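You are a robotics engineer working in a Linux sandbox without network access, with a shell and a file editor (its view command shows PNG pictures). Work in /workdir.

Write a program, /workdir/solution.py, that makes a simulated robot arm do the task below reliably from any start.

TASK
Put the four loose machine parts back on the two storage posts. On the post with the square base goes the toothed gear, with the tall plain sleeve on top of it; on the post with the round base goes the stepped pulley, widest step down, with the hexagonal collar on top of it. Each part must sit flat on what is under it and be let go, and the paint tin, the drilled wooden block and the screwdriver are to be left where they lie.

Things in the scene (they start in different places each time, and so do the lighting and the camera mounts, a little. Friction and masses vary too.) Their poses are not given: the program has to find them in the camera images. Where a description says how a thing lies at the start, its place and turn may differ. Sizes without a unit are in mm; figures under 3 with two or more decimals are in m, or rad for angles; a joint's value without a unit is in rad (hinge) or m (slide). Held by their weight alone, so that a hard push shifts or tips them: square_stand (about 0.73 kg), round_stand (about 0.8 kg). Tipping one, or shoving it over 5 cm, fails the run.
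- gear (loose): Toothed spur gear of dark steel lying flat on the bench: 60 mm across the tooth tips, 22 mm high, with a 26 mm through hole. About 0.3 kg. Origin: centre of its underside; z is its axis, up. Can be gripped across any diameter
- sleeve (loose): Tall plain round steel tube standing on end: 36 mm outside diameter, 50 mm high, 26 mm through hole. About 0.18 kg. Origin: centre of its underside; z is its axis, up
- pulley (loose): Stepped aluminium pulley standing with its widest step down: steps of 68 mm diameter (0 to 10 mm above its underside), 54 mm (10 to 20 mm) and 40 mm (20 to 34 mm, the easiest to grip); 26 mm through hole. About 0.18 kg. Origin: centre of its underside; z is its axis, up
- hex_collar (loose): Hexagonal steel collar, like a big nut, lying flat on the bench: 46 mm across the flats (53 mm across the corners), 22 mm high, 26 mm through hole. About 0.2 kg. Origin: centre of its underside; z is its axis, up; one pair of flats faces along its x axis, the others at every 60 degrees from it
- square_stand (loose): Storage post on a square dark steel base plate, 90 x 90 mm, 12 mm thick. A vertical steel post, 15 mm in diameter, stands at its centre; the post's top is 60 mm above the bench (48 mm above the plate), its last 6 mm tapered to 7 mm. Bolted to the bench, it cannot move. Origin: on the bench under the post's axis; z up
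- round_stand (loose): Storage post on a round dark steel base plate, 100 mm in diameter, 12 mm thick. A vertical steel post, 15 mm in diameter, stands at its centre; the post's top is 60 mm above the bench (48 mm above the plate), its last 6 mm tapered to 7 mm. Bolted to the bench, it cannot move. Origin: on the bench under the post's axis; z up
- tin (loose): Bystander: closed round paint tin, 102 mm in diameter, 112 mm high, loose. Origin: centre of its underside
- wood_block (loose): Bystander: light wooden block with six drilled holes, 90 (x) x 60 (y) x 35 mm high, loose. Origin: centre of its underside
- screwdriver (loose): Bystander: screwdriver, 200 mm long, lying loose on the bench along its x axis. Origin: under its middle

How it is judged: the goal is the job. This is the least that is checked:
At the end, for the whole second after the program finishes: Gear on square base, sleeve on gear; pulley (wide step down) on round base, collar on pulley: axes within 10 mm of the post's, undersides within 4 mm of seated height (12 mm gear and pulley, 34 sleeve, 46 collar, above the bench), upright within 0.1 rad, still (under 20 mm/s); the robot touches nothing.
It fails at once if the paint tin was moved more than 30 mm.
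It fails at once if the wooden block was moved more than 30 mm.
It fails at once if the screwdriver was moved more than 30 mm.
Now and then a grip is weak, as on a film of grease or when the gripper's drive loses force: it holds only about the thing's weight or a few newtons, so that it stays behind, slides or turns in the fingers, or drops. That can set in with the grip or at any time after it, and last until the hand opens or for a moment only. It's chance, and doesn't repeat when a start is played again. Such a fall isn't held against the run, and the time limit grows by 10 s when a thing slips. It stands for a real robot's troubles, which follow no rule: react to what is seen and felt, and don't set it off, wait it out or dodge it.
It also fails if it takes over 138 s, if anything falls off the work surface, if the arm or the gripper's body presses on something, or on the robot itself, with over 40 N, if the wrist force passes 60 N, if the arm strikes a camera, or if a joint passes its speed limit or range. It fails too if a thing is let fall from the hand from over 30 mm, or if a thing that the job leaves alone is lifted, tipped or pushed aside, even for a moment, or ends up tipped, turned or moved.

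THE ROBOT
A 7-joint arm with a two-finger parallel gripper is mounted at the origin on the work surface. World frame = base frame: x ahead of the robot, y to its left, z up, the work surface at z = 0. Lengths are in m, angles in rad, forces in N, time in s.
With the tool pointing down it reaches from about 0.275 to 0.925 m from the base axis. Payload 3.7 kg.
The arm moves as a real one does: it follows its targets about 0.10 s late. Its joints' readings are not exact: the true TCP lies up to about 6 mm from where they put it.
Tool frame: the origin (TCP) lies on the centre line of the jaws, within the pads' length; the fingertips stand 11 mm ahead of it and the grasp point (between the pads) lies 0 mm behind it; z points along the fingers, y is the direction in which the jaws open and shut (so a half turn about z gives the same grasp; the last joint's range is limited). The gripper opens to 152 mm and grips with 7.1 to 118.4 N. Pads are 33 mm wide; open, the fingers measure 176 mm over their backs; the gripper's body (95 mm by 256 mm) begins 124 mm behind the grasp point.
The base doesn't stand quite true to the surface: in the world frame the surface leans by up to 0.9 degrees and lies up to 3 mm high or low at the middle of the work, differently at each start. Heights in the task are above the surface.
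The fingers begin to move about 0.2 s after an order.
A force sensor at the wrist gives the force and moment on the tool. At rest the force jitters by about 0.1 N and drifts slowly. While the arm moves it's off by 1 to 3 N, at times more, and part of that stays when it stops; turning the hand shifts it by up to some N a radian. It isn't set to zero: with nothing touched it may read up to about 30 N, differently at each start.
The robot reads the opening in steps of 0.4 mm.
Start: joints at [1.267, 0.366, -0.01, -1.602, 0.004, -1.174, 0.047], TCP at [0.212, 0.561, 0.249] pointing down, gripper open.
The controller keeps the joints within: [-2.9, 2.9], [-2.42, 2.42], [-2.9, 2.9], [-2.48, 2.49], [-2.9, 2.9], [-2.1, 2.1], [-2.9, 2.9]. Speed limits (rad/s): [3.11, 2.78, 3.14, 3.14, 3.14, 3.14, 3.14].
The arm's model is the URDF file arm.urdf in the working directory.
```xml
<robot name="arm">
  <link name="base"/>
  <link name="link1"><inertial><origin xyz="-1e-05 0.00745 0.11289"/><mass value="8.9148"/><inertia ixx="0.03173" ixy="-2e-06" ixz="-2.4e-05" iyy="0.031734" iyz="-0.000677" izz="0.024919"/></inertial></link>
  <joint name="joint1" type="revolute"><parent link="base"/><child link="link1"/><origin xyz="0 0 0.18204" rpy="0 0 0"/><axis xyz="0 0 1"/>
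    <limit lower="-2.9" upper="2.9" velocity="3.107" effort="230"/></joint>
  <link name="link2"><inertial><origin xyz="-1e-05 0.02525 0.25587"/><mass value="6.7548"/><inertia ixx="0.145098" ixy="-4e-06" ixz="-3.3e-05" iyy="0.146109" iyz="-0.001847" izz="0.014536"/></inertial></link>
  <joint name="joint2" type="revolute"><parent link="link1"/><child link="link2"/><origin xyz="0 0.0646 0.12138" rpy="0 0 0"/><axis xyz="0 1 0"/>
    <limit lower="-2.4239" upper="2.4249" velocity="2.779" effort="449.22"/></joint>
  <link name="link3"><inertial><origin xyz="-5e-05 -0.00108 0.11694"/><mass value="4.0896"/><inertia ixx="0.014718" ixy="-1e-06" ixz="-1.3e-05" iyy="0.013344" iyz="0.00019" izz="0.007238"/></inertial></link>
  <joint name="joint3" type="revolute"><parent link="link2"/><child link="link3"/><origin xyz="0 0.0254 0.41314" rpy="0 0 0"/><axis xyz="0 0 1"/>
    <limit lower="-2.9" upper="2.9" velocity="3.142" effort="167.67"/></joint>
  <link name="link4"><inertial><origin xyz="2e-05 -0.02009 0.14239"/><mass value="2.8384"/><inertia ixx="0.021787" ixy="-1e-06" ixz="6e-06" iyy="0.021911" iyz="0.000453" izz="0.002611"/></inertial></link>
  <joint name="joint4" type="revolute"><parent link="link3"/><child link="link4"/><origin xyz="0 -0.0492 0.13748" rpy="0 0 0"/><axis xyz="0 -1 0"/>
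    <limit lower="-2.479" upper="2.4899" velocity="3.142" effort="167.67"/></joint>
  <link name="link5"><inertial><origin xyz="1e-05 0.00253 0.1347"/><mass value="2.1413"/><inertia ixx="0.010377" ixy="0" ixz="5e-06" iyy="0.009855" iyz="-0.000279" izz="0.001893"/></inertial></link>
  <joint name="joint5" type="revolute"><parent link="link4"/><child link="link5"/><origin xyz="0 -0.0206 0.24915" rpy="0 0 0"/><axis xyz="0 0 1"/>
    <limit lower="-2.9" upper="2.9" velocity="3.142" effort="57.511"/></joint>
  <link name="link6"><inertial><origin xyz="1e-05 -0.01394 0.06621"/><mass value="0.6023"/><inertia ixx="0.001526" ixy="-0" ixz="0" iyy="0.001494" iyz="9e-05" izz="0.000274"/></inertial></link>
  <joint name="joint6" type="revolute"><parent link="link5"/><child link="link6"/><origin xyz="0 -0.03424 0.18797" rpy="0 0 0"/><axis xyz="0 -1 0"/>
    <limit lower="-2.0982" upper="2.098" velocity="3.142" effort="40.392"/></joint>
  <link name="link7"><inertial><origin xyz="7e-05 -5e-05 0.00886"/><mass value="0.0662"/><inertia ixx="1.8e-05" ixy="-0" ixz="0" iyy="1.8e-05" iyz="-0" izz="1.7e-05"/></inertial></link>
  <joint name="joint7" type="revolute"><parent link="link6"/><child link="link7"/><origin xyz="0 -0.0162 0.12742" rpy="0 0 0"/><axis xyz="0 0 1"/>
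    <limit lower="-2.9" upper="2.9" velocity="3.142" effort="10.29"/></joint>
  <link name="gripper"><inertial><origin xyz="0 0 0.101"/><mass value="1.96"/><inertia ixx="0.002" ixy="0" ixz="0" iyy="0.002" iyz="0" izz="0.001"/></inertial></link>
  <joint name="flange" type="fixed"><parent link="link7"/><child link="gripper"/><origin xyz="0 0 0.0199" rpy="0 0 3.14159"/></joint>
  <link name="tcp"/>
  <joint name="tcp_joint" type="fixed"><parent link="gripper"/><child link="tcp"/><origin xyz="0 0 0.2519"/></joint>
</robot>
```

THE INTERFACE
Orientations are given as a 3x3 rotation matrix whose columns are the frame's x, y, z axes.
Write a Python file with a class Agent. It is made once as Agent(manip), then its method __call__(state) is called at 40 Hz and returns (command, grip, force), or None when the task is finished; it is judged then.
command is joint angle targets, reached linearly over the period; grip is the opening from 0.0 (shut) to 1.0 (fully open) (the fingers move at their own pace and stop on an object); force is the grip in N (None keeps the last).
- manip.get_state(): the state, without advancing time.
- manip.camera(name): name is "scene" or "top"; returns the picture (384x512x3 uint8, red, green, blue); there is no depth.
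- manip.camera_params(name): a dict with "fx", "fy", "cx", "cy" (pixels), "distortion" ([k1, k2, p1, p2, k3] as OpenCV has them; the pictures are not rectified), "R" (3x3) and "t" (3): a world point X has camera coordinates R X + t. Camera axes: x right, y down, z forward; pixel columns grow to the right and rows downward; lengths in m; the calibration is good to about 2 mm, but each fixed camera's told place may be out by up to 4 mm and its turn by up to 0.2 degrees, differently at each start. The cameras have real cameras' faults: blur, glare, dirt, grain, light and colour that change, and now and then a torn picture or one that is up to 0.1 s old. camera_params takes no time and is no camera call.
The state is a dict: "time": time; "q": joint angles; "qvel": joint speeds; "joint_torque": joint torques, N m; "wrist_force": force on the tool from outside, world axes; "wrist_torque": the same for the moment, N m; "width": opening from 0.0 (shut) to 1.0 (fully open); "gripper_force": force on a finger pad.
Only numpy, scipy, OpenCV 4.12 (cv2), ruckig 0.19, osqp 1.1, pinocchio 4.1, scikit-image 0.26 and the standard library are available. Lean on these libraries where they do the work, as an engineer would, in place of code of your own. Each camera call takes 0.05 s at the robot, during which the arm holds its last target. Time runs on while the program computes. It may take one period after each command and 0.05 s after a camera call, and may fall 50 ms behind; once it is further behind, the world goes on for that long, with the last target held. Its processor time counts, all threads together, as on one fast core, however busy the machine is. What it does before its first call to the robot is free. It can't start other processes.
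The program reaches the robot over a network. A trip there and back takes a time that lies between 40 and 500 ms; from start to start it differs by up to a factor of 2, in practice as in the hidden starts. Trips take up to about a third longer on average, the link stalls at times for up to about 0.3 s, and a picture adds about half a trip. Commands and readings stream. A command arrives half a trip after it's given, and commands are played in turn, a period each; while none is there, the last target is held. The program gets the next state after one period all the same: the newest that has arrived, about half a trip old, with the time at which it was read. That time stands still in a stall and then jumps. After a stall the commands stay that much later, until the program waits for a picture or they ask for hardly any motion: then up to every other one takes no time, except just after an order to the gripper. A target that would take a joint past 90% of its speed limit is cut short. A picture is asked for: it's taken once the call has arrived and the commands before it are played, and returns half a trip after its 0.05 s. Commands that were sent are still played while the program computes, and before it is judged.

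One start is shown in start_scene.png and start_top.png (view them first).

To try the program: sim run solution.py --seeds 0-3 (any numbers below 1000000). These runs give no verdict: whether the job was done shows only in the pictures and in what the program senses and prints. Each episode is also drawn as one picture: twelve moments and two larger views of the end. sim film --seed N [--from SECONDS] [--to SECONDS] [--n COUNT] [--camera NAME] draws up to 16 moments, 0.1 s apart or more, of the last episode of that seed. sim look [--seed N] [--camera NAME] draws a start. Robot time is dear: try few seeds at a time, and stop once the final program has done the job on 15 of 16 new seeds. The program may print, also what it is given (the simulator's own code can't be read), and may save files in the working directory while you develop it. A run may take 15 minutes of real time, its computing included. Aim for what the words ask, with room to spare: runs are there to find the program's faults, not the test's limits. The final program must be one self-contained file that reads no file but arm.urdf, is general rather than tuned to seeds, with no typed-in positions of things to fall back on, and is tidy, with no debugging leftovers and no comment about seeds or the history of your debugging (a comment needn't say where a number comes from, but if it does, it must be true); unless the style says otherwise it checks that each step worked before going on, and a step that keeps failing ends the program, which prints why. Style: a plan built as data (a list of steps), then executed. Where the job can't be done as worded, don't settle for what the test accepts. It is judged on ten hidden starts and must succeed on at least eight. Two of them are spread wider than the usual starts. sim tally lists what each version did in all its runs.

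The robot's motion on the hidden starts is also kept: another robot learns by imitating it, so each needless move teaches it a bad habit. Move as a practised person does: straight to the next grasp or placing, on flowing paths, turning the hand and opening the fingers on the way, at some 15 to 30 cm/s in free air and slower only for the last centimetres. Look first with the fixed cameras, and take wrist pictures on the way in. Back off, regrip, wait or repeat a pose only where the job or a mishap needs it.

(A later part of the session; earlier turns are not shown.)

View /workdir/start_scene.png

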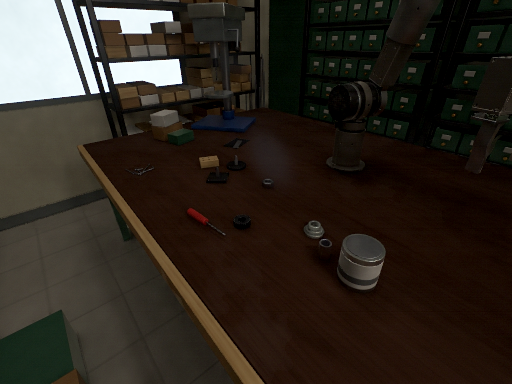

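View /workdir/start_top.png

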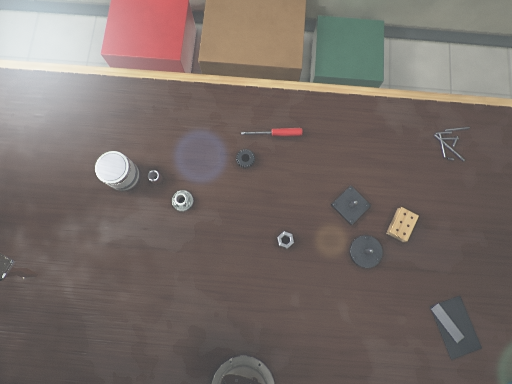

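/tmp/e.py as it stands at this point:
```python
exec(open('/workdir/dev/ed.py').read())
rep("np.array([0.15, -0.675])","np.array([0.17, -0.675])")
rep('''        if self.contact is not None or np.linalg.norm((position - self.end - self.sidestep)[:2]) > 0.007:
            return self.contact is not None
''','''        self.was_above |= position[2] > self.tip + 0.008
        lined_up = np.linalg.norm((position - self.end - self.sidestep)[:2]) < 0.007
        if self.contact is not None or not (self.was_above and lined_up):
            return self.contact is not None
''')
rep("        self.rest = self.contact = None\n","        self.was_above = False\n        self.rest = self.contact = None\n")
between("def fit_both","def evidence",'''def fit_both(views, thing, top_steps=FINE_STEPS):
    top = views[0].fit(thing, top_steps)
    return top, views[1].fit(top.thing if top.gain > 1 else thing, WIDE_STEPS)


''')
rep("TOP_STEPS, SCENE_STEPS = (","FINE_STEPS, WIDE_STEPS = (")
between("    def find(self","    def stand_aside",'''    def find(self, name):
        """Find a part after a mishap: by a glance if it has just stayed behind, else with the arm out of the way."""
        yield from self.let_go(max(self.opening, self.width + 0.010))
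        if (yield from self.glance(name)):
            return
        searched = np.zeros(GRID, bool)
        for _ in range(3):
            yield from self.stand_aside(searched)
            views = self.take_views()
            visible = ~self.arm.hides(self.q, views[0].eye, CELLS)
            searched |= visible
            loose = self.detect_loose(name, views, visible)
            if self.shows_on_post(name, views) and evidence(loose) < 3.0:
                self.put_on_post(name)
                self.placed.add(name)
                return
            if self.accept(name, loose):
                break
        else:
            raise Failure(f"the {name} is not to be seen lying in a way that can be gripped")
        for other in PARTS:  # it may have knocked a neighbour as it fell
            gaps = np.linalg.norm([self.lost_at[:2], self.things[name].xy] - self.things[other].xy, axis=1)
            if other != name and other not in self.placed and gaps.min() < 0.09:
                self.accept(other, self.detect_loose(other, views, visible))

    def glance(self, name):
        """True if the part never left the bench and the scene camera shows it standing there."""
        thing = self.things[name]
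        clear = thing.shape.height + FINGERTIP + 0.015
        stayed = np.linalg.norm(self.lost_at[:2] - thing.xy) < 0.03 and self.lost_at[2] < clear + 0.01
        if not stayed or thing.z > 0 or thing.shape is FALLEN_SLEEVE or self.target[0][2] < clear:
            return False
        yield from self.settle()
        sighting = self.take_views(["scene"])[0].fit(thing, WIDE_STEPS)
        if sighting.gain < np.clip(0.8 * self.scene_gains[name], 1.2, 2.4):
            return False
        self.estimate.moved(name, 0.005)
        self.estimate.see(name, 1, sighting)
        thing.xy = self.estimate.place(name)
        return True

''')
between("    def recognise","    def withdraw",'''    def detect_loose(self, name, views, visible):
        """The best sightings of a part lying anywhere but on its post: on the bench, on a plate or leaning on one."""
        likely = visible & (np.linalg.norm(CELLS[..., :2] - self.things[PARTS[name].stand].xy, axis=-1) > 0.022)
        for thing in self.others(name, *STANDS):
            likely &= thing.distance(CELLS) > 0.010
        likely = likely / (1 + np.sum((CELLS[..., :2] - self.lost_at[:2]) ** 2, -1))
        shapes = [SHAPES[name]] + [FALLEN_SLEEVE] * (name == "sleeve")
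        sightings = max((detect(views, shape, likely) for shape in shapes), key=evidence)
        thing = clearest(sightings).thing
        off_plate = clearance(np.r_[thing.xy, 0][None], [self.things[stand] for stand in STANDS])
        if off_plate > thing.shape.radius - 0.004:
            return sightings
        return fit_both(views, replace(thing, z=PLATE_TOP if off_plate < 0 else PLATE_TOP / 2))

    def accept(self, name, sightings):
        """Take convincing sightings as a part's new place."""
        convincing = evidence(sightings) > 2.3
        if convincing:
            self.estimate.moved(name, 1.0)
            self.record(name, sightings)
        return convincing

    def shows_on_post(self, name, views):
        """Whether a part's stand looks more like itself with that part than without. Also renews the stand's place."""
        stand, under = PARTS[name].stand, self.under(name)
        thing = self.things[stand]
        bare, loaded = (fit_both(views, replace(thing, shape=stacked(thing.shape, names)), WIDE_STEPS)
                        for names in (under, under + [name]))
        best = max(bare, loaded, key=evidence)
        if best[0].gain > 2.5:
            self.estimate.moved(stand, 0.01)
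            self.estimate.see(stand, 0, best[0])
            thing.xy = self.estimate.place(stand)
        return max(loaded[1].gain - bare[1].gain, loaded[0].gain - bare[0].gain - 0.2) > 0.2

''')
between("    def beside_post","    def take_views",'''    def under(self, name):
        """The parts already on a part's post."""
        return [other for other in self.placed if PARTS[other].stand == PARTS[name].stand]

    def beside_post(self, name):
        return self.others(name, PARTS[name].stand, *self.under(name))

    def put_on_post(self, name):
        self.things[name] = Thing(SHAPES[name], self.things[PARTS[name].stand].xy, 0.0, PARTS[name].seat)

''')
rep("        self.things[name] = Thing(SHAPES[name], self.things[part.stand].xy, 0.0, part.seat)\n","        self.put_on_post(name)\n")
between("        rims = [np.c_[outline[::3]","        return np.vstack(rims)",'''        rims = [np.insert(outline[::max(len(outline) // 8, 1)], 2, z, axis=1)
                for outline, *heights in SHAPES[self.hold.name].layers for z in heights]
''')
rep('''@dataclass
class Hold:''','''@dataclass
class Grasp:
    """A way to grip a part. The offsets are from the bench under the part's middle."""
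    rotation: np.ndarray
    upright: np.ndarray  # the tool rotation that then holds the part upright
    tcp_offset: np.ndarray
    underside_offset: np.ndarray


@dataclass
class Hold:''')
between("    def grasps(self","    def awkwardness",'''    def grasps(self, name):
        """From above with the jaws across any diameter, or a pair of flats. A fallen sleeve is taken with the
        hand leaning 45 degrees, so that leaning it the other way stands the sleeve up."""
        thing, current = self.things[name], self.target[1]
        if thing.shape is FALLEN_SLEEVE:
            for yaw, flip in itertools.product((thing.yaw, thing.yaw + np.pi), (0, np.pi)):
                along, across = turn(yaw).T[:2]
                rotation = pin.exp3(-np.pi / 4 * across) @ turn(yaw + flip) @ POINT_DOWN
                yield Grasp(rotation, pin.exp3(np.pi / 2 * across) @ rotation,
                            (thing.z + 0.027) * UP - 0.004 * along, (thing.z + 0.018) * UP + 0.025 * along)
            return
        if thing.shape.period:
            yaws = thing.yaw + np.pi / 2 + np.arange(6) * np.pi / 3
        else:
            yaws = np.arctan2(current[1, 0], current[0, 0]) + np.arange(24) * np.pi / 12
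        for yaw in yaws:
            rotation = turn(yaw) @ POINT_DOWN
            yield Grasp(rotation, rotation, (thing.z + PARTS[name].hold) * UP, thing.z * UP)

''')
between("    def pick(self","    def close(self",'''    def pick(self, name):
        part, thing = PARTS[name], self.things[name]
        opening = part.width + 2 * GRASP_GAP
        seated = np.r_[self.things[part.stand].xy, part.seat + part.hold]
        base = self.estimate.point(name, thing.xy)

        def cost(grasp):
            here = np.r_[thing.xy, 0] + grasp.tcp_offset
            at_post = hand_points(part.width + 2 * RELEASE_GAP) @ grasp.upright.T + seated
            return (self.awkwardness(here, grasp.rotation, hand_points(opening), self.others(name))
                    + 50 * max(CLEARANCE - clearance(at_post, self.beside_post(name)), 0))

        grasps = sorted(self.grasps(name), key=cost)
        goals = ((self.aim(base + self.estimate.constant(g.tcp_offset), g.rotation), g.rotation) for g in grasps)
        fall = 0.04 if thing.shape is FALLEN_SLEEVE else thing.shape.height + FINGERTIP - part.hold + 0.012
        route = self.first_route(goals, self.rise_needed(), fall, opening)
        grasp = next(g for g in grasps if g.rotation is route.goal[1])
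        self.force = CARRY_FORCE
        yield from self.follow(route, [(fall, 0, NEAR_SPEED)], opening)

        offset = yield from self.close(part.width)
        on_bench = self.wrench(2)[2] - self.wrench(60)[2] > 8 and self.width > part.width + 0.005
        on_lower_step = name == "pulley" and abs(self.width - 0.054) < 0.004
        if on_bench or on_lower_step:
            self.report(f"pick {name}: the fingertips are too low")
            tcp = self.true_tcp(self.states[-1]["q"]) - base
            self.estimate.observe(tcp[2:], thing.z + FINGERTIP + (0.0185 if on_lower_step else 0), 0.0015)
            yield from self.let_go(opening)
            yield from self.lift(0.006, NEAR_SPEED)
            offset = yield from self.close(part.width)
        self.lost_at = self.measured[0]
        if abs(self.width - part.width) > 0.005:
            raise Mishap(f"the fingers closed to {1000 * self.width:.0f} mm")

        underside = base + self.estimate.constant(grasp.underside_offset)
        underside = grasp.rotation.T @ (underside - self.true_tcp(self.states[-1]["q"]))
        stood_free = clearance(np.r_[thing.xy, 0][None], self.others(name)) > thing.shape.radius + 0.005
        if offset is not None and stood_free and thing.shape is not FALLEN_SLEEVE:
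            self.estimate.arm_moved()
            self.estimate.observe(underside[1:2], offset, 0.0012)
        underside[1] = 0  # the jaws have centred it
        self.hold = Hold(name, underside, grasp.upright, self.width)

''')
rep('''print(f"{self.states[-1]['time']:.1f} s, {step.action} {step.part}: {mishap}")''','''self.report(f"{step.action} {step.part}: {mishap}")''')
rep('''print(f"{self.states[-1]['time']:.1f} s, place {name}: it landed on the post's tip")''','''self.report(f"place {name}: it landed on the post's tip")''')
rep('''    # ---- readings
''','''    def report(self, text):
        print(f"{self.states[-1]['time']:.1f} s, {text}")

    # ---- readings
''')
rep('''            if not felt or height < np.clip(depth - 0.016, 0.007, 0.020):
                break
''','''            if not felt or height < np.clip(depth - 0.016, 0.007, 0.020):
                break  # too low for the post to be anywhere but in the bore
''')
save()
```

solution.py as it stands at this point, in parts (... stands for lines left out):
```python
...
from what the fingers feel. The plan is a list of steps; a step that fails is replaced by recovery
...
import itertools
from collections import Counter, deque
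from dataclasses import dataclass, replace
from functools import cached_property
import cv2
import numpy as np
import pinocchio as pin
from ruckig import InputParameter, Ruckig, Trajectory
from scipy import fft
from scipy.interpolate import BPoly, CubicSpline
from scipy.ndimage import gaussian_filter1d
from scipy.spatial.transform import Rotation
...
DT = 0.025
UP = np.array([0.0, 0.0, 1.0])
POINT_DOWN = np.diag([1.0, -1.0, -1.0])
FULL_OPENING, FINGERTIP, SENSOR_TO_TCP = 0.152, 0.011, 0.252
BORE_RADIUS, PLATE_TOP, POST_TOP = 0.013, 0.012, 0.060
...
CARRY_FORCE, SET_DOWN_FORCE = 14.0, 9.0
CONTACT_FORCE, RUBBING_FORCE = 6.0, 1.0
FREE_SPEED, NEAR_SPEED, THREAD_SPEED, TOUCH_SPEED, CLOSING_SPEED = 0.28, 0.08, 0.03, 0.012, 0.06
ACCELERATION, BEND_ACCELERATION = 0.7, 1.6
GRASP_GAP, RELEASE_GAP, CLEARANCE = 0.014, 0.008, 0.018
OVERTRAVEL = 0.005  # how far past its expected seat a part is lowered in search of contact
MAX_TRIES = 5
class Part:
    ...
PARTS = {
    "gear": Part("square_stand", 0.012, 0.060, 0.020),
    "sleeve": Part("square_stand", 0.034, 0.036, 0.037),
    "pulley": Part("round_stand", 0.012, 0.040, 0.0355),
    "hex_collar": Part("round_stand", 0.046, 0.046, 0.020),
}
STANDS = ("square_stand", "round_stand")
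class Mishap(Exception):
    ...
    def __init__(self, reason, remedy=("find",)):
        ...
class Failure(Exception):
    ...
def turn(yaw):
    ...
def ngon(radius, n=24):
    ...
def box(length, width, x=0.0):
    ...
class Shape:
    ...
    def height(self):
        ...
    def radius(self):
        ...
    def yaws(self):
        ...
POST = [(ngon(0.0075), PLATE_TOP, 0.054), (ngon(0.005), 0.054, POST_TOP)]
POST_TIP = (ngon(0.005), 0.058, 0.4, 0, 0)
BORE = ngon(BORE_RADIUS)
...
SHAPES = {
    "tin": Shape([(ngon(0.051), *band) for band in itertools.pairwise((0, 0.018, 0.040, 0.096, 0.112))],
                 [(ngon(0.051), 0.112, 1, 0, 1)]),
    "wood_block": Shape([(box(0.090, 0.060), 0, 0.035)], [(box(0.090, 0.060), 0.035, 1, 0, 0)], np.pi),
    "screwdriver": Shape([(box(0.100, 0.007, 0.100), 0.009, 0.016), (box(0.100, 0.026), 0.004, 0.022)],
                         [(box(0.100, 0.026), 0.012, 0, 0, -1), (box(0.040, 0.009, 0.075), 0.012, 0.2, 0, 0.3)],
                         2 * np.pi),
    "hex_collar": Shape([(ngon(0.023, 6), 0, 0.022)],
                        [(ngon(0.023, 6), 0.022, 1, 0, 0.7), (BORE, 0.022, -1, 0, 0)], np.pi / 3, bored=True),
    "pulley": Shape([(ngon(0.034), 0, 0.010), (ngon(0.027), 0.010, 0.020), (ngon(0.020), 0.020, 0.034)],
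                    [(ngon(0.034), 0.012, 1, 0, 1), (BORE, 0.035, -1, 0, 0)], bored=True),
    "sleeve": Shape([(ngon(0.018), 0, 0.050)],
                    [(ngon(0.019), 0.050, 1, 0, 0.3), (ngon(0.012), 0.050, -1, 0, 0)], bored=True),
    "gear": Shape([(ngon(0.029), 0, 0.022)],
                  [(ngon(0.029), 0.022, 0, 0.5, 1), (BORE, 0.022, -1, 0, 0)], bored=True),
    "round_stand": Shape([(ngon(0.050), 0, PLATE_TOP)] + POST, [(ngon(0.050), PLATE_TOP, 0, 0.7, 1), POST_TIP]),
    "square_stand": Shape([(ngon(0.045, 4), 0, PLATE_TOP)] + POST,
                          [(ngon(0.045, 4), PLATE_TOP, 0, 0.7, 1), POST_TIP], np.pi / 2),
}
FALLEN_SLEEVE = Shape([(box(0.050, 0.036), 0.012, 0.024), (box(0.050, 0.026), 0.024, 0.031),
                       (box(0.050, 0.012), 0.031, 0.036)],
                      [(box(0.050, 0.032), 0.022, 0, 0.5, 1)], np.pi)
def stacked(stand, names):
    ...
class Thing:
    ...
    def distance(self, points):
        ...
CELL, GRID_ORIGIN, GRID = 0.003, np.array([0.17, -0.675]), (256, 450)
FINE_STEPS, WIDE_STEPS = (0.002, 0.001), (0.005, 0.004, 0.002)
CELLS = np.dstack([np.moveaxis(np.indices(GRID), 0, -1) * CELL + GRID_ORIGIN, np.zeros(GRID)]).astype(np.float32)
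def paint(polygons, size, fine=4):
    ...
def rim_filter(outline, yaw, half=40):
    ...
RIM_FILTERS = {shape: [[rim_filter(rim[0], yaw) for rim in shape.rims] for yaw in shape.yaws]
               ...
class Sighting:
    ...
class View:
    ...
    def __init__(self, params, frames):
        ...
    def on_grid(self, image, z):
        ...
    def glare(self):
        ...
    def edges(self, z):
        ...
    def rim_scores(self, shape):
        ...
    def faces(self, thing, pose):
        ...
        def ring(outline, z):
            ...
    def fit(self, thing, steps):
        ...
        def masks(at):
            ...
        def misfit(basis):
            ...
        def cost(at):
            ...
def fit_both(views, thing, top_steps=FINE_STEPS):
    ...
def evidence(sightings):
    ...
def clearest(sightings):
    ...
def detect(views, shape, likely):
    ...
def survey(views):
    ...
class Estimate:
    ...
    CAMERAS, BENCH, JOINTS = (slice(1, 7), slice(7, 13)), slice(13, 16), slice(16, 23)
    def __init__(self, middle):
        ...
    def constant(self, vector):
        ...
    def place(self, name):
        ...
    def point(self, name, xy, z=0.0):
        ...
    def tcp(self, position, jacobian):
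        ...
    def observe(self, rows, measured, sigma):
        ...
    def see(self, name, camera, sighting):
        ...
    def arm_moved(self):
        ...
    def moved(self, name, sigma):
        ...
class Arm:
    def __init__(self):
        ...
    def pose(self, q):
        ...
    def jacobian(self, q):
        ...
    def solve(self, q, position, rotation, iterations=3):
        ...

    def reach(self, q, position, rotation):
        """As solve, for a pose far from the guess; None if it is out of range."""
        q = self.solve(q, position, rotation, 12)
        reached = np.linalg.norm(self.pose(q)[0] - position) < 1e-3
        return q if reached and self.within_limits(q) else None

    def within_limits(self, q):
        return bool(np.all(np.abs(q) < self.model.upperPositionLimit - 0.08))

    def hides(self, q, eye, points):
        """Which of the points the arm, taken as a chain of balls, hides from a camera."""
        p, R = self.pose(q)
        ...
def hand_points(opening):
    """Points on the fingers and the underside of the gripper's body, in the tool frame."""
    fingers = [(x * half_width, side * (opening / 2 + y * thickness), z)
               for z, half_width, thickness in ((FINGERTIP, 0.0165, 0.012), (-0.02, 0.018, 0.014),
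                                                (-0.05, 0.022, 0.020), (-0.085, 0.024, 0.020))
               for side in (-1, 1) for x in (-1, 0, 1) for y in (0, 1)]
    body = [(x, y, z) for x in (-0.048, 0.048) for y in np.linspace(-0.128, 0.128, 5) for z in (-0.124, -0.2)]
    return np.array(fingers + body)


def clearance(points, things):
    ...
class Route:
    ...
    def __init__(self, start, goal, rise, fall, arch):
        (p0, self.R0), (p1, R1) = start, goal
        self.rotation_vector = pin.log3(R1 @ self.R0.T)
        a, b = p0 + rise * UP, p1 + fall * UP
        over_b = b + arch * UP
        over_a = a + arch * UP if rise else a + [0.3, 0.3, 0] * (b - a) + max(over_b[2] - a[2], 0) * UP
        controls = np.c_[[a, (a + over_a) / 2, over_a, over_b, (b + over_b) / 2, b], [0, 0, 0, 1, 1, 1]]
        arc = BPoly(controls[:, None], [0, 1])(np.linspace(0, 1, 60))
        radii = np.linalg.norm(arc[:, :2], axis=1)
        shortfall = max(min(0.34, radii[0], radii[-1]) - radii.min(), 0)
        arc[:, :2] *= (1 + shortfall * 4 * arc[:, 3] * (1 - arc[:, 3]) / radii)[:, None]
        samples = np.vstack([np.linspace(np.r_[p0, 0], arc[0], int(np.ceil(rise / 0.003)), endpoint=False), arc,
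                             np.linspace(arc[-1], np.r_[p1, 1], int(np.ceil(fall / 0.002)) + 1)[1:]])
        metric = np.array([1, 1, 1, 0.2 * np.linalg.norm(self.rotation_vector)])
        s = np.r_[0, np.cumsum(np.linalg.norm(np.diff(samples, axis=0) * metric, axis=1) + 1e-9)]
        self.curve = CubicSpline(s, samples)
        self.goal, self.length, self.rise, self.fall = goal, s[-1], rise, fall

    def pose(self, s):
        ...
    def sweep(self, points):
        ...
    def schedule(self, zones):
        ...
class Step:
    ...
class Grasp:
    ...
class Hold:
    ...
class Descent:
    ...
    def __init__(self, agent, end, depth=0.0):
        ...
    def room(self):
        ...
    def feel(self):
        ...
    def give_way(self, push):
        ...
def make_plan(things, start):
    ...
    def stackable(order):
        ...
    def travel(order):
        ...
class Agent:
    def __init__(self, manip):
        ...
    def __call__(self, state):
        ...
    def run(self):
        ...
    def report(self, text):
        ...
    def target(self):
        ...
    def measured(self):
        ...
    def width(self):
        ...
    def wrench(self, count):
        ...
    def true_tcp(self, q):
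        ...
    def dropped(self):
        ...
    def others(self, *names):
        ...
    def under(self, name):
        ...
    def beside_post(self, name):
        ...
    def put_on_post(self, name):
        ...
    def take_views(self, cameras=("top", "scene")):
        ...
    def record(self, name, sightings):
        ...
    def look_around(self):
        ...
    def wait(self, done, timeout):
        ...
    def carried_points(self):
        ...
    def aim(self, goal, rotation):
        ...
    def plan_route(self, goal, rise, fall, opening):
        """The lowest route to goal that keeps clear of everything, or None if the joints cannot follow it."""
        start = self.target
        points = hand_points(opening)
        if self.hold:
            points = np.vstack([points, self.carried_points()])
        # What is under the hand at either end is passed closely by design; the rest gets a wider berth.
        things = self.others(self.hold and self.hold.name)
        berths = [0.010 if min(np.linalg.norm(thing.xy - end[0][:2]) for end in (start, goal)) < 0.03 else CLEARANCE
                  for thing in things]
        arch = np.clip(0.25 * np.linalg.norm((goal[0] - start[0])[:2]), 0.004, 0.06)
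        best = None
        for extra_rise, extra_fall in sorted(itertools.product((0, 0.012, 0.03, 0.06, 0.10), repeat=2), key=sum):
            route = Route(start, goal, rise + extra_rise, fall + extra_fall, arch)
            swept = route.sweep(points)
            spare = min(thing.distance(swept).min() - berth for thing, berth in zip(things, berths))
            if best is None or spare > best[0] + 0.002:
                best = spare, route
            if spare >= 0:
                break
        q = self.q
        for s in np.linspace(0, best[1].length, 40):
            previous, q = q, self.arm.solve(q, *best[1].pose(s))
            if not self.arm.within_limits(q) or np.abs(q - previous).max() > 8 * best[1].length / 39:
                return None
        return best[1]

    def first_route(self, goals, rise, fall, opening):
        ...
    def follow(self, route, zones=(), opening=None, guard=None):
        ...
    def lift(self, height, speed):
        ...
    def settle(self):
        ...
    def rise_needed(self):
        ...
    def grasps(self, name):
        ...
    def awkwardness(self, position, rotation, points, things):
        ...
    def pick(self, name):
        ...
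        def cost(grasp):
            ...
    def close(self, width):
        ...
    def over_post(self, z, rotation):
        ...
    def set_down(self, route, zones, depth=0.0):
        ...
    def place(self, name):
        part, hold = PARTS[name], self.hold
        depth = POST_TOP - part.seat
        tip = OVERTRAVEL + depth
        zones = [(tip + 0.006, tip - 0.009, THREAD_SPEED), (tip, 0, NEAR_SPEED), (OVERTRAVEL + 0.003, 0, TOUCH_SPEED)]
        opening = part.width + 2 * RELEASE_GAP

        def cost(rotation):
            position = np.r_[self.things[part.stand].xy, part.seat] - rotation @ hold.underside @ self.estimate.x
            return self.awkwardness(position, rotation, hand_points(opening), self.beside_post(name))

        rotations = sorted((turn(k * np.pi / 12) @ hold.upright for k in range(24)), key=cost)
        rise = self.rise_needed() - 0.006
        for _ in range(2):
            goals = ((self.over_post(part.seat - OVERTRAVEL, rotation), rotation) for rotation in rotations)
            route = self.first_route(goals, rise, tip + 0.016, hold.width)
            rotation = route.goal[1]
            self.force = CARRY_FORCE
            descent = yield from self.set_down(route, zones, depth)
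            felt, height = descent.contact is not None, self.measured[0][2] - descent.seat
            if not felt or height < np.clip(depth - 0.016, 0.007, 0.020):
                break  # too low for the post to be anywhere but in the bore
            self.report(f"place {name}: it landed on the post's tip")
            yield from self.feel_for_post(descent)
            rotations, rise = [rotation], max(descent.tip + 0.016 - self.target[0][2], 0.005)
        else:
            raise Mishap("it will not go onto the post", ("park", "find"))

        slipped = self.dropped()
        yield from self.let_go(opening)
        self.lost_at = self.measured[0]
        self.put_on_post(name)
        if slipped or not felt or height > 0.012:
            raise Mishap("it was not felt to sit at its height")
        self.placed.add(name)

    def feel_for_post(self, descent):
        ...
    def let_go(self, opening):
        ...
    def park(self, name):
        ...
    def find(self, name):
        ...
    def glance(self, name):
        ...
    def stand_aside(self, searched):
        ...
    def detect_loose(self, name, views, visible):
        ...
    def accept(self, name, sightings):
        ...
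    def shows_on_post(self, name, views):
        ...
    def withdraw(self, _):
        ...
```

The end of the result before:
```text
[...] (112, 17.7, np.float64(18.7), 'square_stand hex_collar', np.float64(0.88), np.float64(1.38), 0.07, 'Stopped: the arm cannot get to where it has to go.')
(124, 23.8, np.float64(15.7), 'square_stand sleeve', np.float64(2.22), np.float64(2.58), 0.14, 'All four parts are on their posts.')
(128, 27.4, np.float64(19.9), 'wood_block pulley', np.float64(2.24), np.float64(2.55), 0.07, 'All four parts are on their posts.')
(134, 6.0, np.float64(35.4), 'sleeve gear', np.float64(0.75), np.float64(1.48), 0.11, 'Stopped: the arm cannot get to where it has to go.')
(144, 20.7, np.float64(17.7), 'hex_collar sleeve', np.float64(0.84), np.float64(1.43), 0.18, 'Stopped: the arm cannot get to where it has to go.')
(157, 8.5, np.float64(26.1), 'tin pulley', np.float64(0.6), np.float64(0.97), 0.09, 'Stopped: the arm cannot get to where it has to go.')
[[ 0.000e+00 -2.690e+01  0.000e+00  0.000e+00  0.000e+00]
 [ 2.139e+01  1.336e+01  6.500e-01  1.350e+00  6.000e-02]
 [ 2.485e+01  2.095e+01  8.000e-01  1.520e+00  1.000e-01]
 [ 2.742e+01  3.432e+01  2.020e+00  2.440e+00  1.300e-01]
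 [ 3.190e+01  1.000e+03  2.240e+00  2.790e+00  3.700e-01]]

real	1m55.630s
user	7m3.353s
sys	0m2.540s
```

```bash
cd /workdir; cat > dev/mock2.py <<'E'
import sys
src=open('dev/mock.py').read().split('with Pool')[0]; exec(src)
np.set_printoptions(precision=2,suppress=True,linewidth=200)
pr=Agent.plan_route; fr=Agent.first_route; log=[]
def plan_route(s,goal,rise,fall,o):
    r=pr(s,goal,rise,fall,o)
    if r is None:
        ro=Route(s.target,goal,rise,fall,.05); q=s.q; Q=[]
        for x in np.linspace(0,ro.length,40): q=s.arm.solve(q,*ro.pose(x)); Q.append(q)
        Q=np.array(Q); log.append('   goal %s len %.3f max|q| %s rate %s'%(goal[0],ro.length,np.abs(Q).max(0),np.abs(np.diff(Q,axis=0)).max(0)*39/ro.length))
    return r
def first_route(s,goals,*a):
    goals=list(goals); log.clear(); log.append('  from %s q %s hold %s reachable %d/%d'%(s.target[0],s.q,s.hold and s.hold.name,sum(g[0] is not None for g in goals),len(goals)))
    return fr(s,goals,*a)
Agent.plan_route=plan_route; Agent.first_route=first_route
for seed in map(int,sys.argv[1:]):
    print(job(seed)[::7]); print('\n'.join(log[:5]))
E
python3 dev/mock2.py 69 134 157 4 24 36 40 44 48 56 64 88 108 112 144
```

```text
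(69, 'Stopped: the arm cannot get to where it has to go.')
  from [ 0.73 -0.19  0.02] q [-0.2   0.82 -0.01 -1.39  0.01 -0.93 -1.42] hold gear reachable 0/24
(134, 'Stopped: the arm cannot get to where it has to go.')
  from [ 0.4  -0.14  0.03] q [-0.26  0.39 -0.01 -2.25  0.01 -0.51 -1.48] hold None reachable 0/24
(157, 'Stopped: the arm cannot get to where it has to go.')
  from [0.64 0.43 0.04] q [ 0.64  0.82 -0.01 -1.34  0.01 -0.98 -0.58] hold pulley reachable 0/24
(4, 'Stopped: the arm cannot get to where it has to go.')
  from [0.48 0.42 0.05] q [ 0.78  0.63 -0.01 -1.71  0.01 -0.8  -0.44] hold None reachable 1/4
   goal [0.75 0.15 0.03] len 0.550 max|q| [0.78 0.7  0.01 2.05 2.38 0.88 2.75] rate [ 2.61  2.1   0.    1.45 13.16  2.72 13.45]
(24, 'Stopped: the arm cannot get to where it has to go.')
  from [0.31 0.27 0.05] q [ 0.79  0.35 -0.01 -2.24  0.01 -0.54 -0.17] hold None reachable 0/6
(36, 'Stopped: the arm cannot get to where it has to go.')
  from [0.5  0.14 0.05] q [ 0.34  0.47 -0.01 -2.02  0.01 -0.65 -0.88] hold None reachable 0/6
(40, 'Stopped: the arm cannot get to where it has to go.')
  from [0.59 0.21 0.03] q [ 0.39  0.63 -0.01 -1.75  0.01 -0.76 -0.57] hold None reachable 1/4
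   goal [0.67 0.27 0.03] len 0.334 max|q| [0.39 0.67 0.01 2.19 2.6  0.87 2.93] rate [ 3.64  2.72  0.    3.65 34.95  6.31 36.04]
(44, 'Stopped: the arm cannot get to where it has to go.')
  from [0.21 0.56 0.25] q [ 1.27  0.37 -0.01 -1.6   0.   -1.17  0.05] hold None reachable 0/24
(48, 'Stopped: the arm cannot get to where it has to go.')
  from [0.31 0.24 0.04] q [ 0.74  0.35 -0.01 -2.31  0.01 -0.48 -0.49] hold pulley reachable 0/24
(56, 'Stopped: the arm cannot get to where it has to go.')
  from [ 0.56 -0.09  0.03] q [-0.68  0.66 -0.01 -2.15  1.44 -0.78 -2.67] hold sleeve reachable 0/24
(64, 'Stopped: the arm cannot get to where it has to go.')
  from [0.67 0.3  0.03] q [ 0.48  0.69 -0.01 -2.22 -2.65 -0.57 -0.15] hold sleeve reachable 5/24
   goal [0.5  0.04 0.06] len 0.629 max|q| [0.48 0.71 0.01 2.23 2.65 1.23 2.6 ] rate [ 2.35  2.21  0.    3.59 41.34  3.91 36.05]
   goal [0.5  0.04 0.06] len 0.655 max|q| [0.48 0.69 0.01 2.23 2.65 1.09 2.57] rate [ 2.99  2.2   0.    4.   45.94  4.01 40.58]
   goal [0.5  0.04 0.06] len 0.683 max|q| [0.6  0.69 0.01 2.37 2.98 0.89 0.62] rate [ 3.59  2.23  0.    3.92 33.3   6.12 25.41]
   goal [0.5  0.04 0.06] len 0.606 max|q| [0.48 0.78 0.01 2.23 2.65 1.37 2.65] rate [ 2.26  2.32  0.    3.44 39.25  4.38 35.22]
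(88, 'Stopped: the arm cannot get to where it has to go.')
  from [0.62 0.1  0.05] q [ 0.21  0.62 -0.01 -1.72  0.01 -0.8  -1.01] hold None reachable 0/6
(108, 'Stopped: the arm cannot get to where it has to go.')
  from [ 0.57 -0.08  0.07] q [-0.08  0.52 -0.01 -1.87  0.01 -0.76 -1.06] hold None reachable 1/4
   goal [ 0.58 -0.36  0.03] len 0.513 max|q| [0.78 0.65 0.01 2.29 2.69 0.83 3.01] rate [ 2.57  2.53  0.    1.62 15.64  3.8  14.62]
(112, 'Stopped: the arm cannot get to where it has to go.')
  from [ 0.54 -0.28  0.07] q [-0.42  0.57 -0.01 -1.76  0.01 -0.81 -0.56] hold None reachable 1/4
   goal [ 0.66 -0.28  0.03] len 0.301 max|q| [0.74 0.69 0.01 2.02 1.81 0.88 2.53] rate [ 2.08  2.54  0.    1.61 12.63  3.76 13.98]
(144, 'Stopped: the arm cannot get to where it has to go.')
  from [0.42 0.13 0.03] q [ 0.95  0.69 -0.01 -2.23 -0.91 -0.9  -0.25] hold sleeve reachable 6/24
   goal [ 0.53 -0.32  0.06] len 0.701 max|q| [0.96 0.81 0.01 2.37 0.91 1.28 2.4 ] rate [4.28 2.64 0.   2.39 7.7  2.92 9.21]
   goal [ 0.53 -0.32  0.06] len 0.732 max|q| [1.   0.69 0.01 2.42 1.18 0.95 2.42] rate [ 4.15  2.44  0.    1.72 10.82  2.64 11.34]
   goal [ 0.54 -0.32  0.06] len 0.690 max|q| [0.96 0.89 0.01 2.35 0.91 1.45 2.44] rate [4.31 2.76 0.   3.03 6.96 3.2  8.96]
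   goal [ 0.54 -0.32  0.06] len 0.682 max|q| [0.96 0.97 0.01 2.33 0.91 1.62 2.52] rate [4.32 2.91 0.   3.73 6.39 3.54 8.89]
```

```bash
cd /workdir; cat > /tmp/e.py <<'E'
exec(open('/workdir/dev/ed.py').read())
rep("upperPositionLimit - 0.08))","upperPositionLimit - 0.045))")
rep("max(min(0.34, radii[0], radii[-1])","max(min(0.37, radii[0], radii[-1])")
rep('''    def within_limits(self, q):''','''    def trace(self, q, route):
        """The joint angles at the end of a route, or None if a joint would leave its range or whip round."""
        for s in np.linspace(0, route.length, 40):
            previous, q = q, self.solve(q, *route.pose(s))
            if not self.within_limits(q) or np.abs(q - previous).max() > 8 * route.length / 39:
                return None
        return q

    def within_limits(self, q):''')
between("        q = self.q\n        for s in np.linspace(0, best[1]","    def first_route",'''        spare, route = best
        return route if spare > -CLEARANCE and self.arm.trace(self.q, route) is not None else None

''')
rep('''"""The lowest route to goal that keeps clear of everything, or None if the joints cannot follow it."""''','''"""The lowest route to goal that keeps clear of everything, or None if there is none for the joints."""''')
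rep('''"""Points on the fingers and the underside of the gripper's body, in the tool frame."""''','''"""Points on the fingers, the gripper's body and the wrist, in the tool frame."""''')
rep('''for y in np.linspace(-0.128, 0.128, 5) for z in (-0.124, -0.2)]
    return np.array(fingers + body)''','''for y in np.linspace(-0.128, 0.128, 7) for z in (-0.124, -0.18, -0.24)]
    wrist = [(x, 0, z) for x in (-0.06, 0.06) for z in (-0.30, -0.36)]
    return np.array(fingers + body + wrist)''')
between("        \"\"\"From above with the jaws","        if thing.shape.period:",'''        """From above with the jaws across any diameter, or a pair of flats. A fallen sleeve is taken with the
        hand leaning, so that a quarter turn to lean the other way stands the sleeve up."""
        thing, current = self.things[name], self.target[1]
        if thing.shape is FALLEN_SLEEVE:
            for lean, end, flip in itertools.product(np.radians((45, 25)), (0, np.pi), (0, np.pi)):
                along, across = turn(thing.yaw + end).T[:2]
                rotation = pin.exp3(-lean * across) @ turn(thing.yaw + flip) @ POINT_DOWN
                height = thing.z + 0.0075 - (hand_points(0) @ rotation[2]).min()
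                yield Grasp(rotation, pin.exp3(np.pi / 2 * across) @ rotation,
                            height * UP - 0.004 * along, (thing.z + 0.018) * UP + 0.025 * along)
            return
''')
between("    def awkwardness","        grasp = next(g for",'''    def rank(self, poses, opening, things, penalties=0):
        """Indices of the hand's poses, the best first, for room, little turning and an unwound last joint.
        Poses that are cramped while others are not are left out."""
        positions, rotations = map(np.array, zip(*poses))
        room = clearance(hand_points(opening) @ rotations.transpose(0, 2, 1) + positions[:, None], things)
        turning = Rotation.from_matrix(rotations @ self.target[1].T).magnitude()
        wound = -np.sum(positions[:, :2] * rotations[:, :2, 0], 1) / np.linalg.norm(positions[:, :2], axis=1)
        cost = 150 * (CLEARANCE - room).clip(0) + 0.3 * turning + wound.clip(0) + penalties
        return [k for k in np.argsort(cost) if room[k] > min(room.max() - 0.003, 0.007)]

    def post_poses(self, name, upright, underside):
        """Rough poses of the hand with a part seated, the best first; underside is in the tool frame."""
        seat = np.r_[self.things[PARTS[name].stand].xy, PARTS[name].seat]
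        poses = [(seat - rotation @ underside, rotation) for rotation in (turn(k * np.pi / 12) @ upright for k in range(24))]
        return [poses[k] for k in self.rank(poses, PARTS[name].width + 2 * RELEASE_GAP, self.beside_post(name))]

    def leads_to_post(self, name, grasp, position):
        """Whether the joints can take the hand to a grasp and from there to the part's post."""
        pose = position, grasp.rotation
        q = self.arm.trace(self.q, Route(self.target, pose, self.rise_needed(), 0.04, 0.05))
        underside = grasp.rotation.T @ (grasp.underside_offset - grasp.tcp_offset)
        return q is not None and any(self.arm.trace(q, Route(pose, goal, 0.04, 0.05, 0.05)) is not None
                                     for goal in self.post_poses(name, grasp.upright, underside))

    def pick(self, name):
        part, thing = PARTS[name], self.things[name]
        opening = part.width + 2 * GRASP_GAP
        grasps = list(self.grasps(name))
        poses = [(np.r_[thing.xy, 0] + g.tcp_offset, g.rotation) for g in grasps]
        # Placing without turning the hand lets the errors at both ends cancel, so room at the post counts too.
        at_post = np.array([hand_points(part.width + 2 * RELEASE_GAP) @ g.upright.T for g in grasps])
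        room = clearance(at_post + np.r_[self.things[part.stand].xy, part.seat + part.hold], self.beside_post(name))
        order = self.rank(poses, opening, self.others(name), 50 * (CLEARANCE - room).clip(0))
        base = self.estimate.point(name, thing.xy)
        goals = ((self.aim(base + self.estimate.constant(grasps[k].tcp_offset), grasps[k].rotation), grasps[k].rotation)
                 for k in order if self.leads_to_post(name, grasps[k], poses[k][0]))
        fall = 0.04 if thing.shape is FALLEN_SLEEVE else thing.shape.height + FINGERTIP - part.hold + 0.012
        route = self.first_route(goals, self.rise_needed(), fall, opening)
''')
between("        opening = part.width + 2 * RELEASE_GAP\n\n        def cost","        rise = self.rise_needed() - 0.006",'''        rotations = [rotation for _, rotation in self.post_poses(name, hold.upright, hold.underside @ self.estimate.x)]
''')
rep("        yield from self.let_go(opening)\n        self.lost_at = self.measured[0]\n        self.put_on_post","        yield from self.let_go(part.width + 2 * RELEASE_GAP)\n        self.lost_at = self.measured[0]\n        self.put_on_post")
save()
E
python3 /tmp/e.py; export OMP_NUM_THREADS=1 OPENBLAS_NUM_THREADS=1; time python3 dev/mock.py 200
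```

```text
(44, 25.4, np.float64(22.9), 'sleeve hex_collar', np.float64(2.22), np.float64(2.63), 0.05, 'All four parts are on their posts.')
(72, 16.8, np.float64(13.4), 'hex_collar gear', np.float64(0.88), np.float64(1.57), 0.12, 'Stopped: the arm cannot get to where it has to go.')
(88, 24.0, np.float64(10.1), 'hex_collar gear', np.float64(2.22), np.float64(2.64), 0.13, 'All four parts are on their posts.')
(92, 19.1, np.float64(26.2), 'sleeve hex_collar', np.float64(0.67), np.float64(1.51), 0.09, 'Stopped: the arm cannot get to where it has to go.')
(96, 29.1, np.float64(38.8), 'square_stand hex_collar', np.float64(18.66), np.float64(3.09), 0.11, 'All four parts are on their posts.')
(120, 23.8, np.float64(23.4), 'hex_collar sleeve', np.float64(2.23), np.float64(2.69), 0.11, 'All four parts are on their posts.')
(124, 23.8, np.float64(15.7), 'square_stand sleeve', np.float64(2.22), np.float64(2.58), 0.17, 'All four parts are on their posts.')
(128, 27.7, np.float64(11.2), 'sleeve hex_collar', np.float64(2.23), np.float64(2.68), 0.15, 'All four parts are on their posts.')
(188, 19.0, np.float64(22.9), 'hex_collar pulley', np.float64(2.09), np.float64(2.68), 0.1, 'Stopped: the arm cannot get to where it has to go.')
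[[1.680e+01 1.010e+01 5.500e-01 5.300e-01 4.000e-02]
 [2.240e+01 1.358e+01 6.700e-01 1.400e+00 5.000e-02]
 [2.490e+01 2.050e+01 7.700e-01 1.540e+00 9.000e-02]
 [2.721e+01 3.006e+01 2.020e+00 2.690e+00 1.400e-01]
 [3.190e+01 4.110e+01 1.866e+01 3.090e+00 6.400e-01]]

real	2m27.847s
user	9m9.931s
sys	0m3.103s
```

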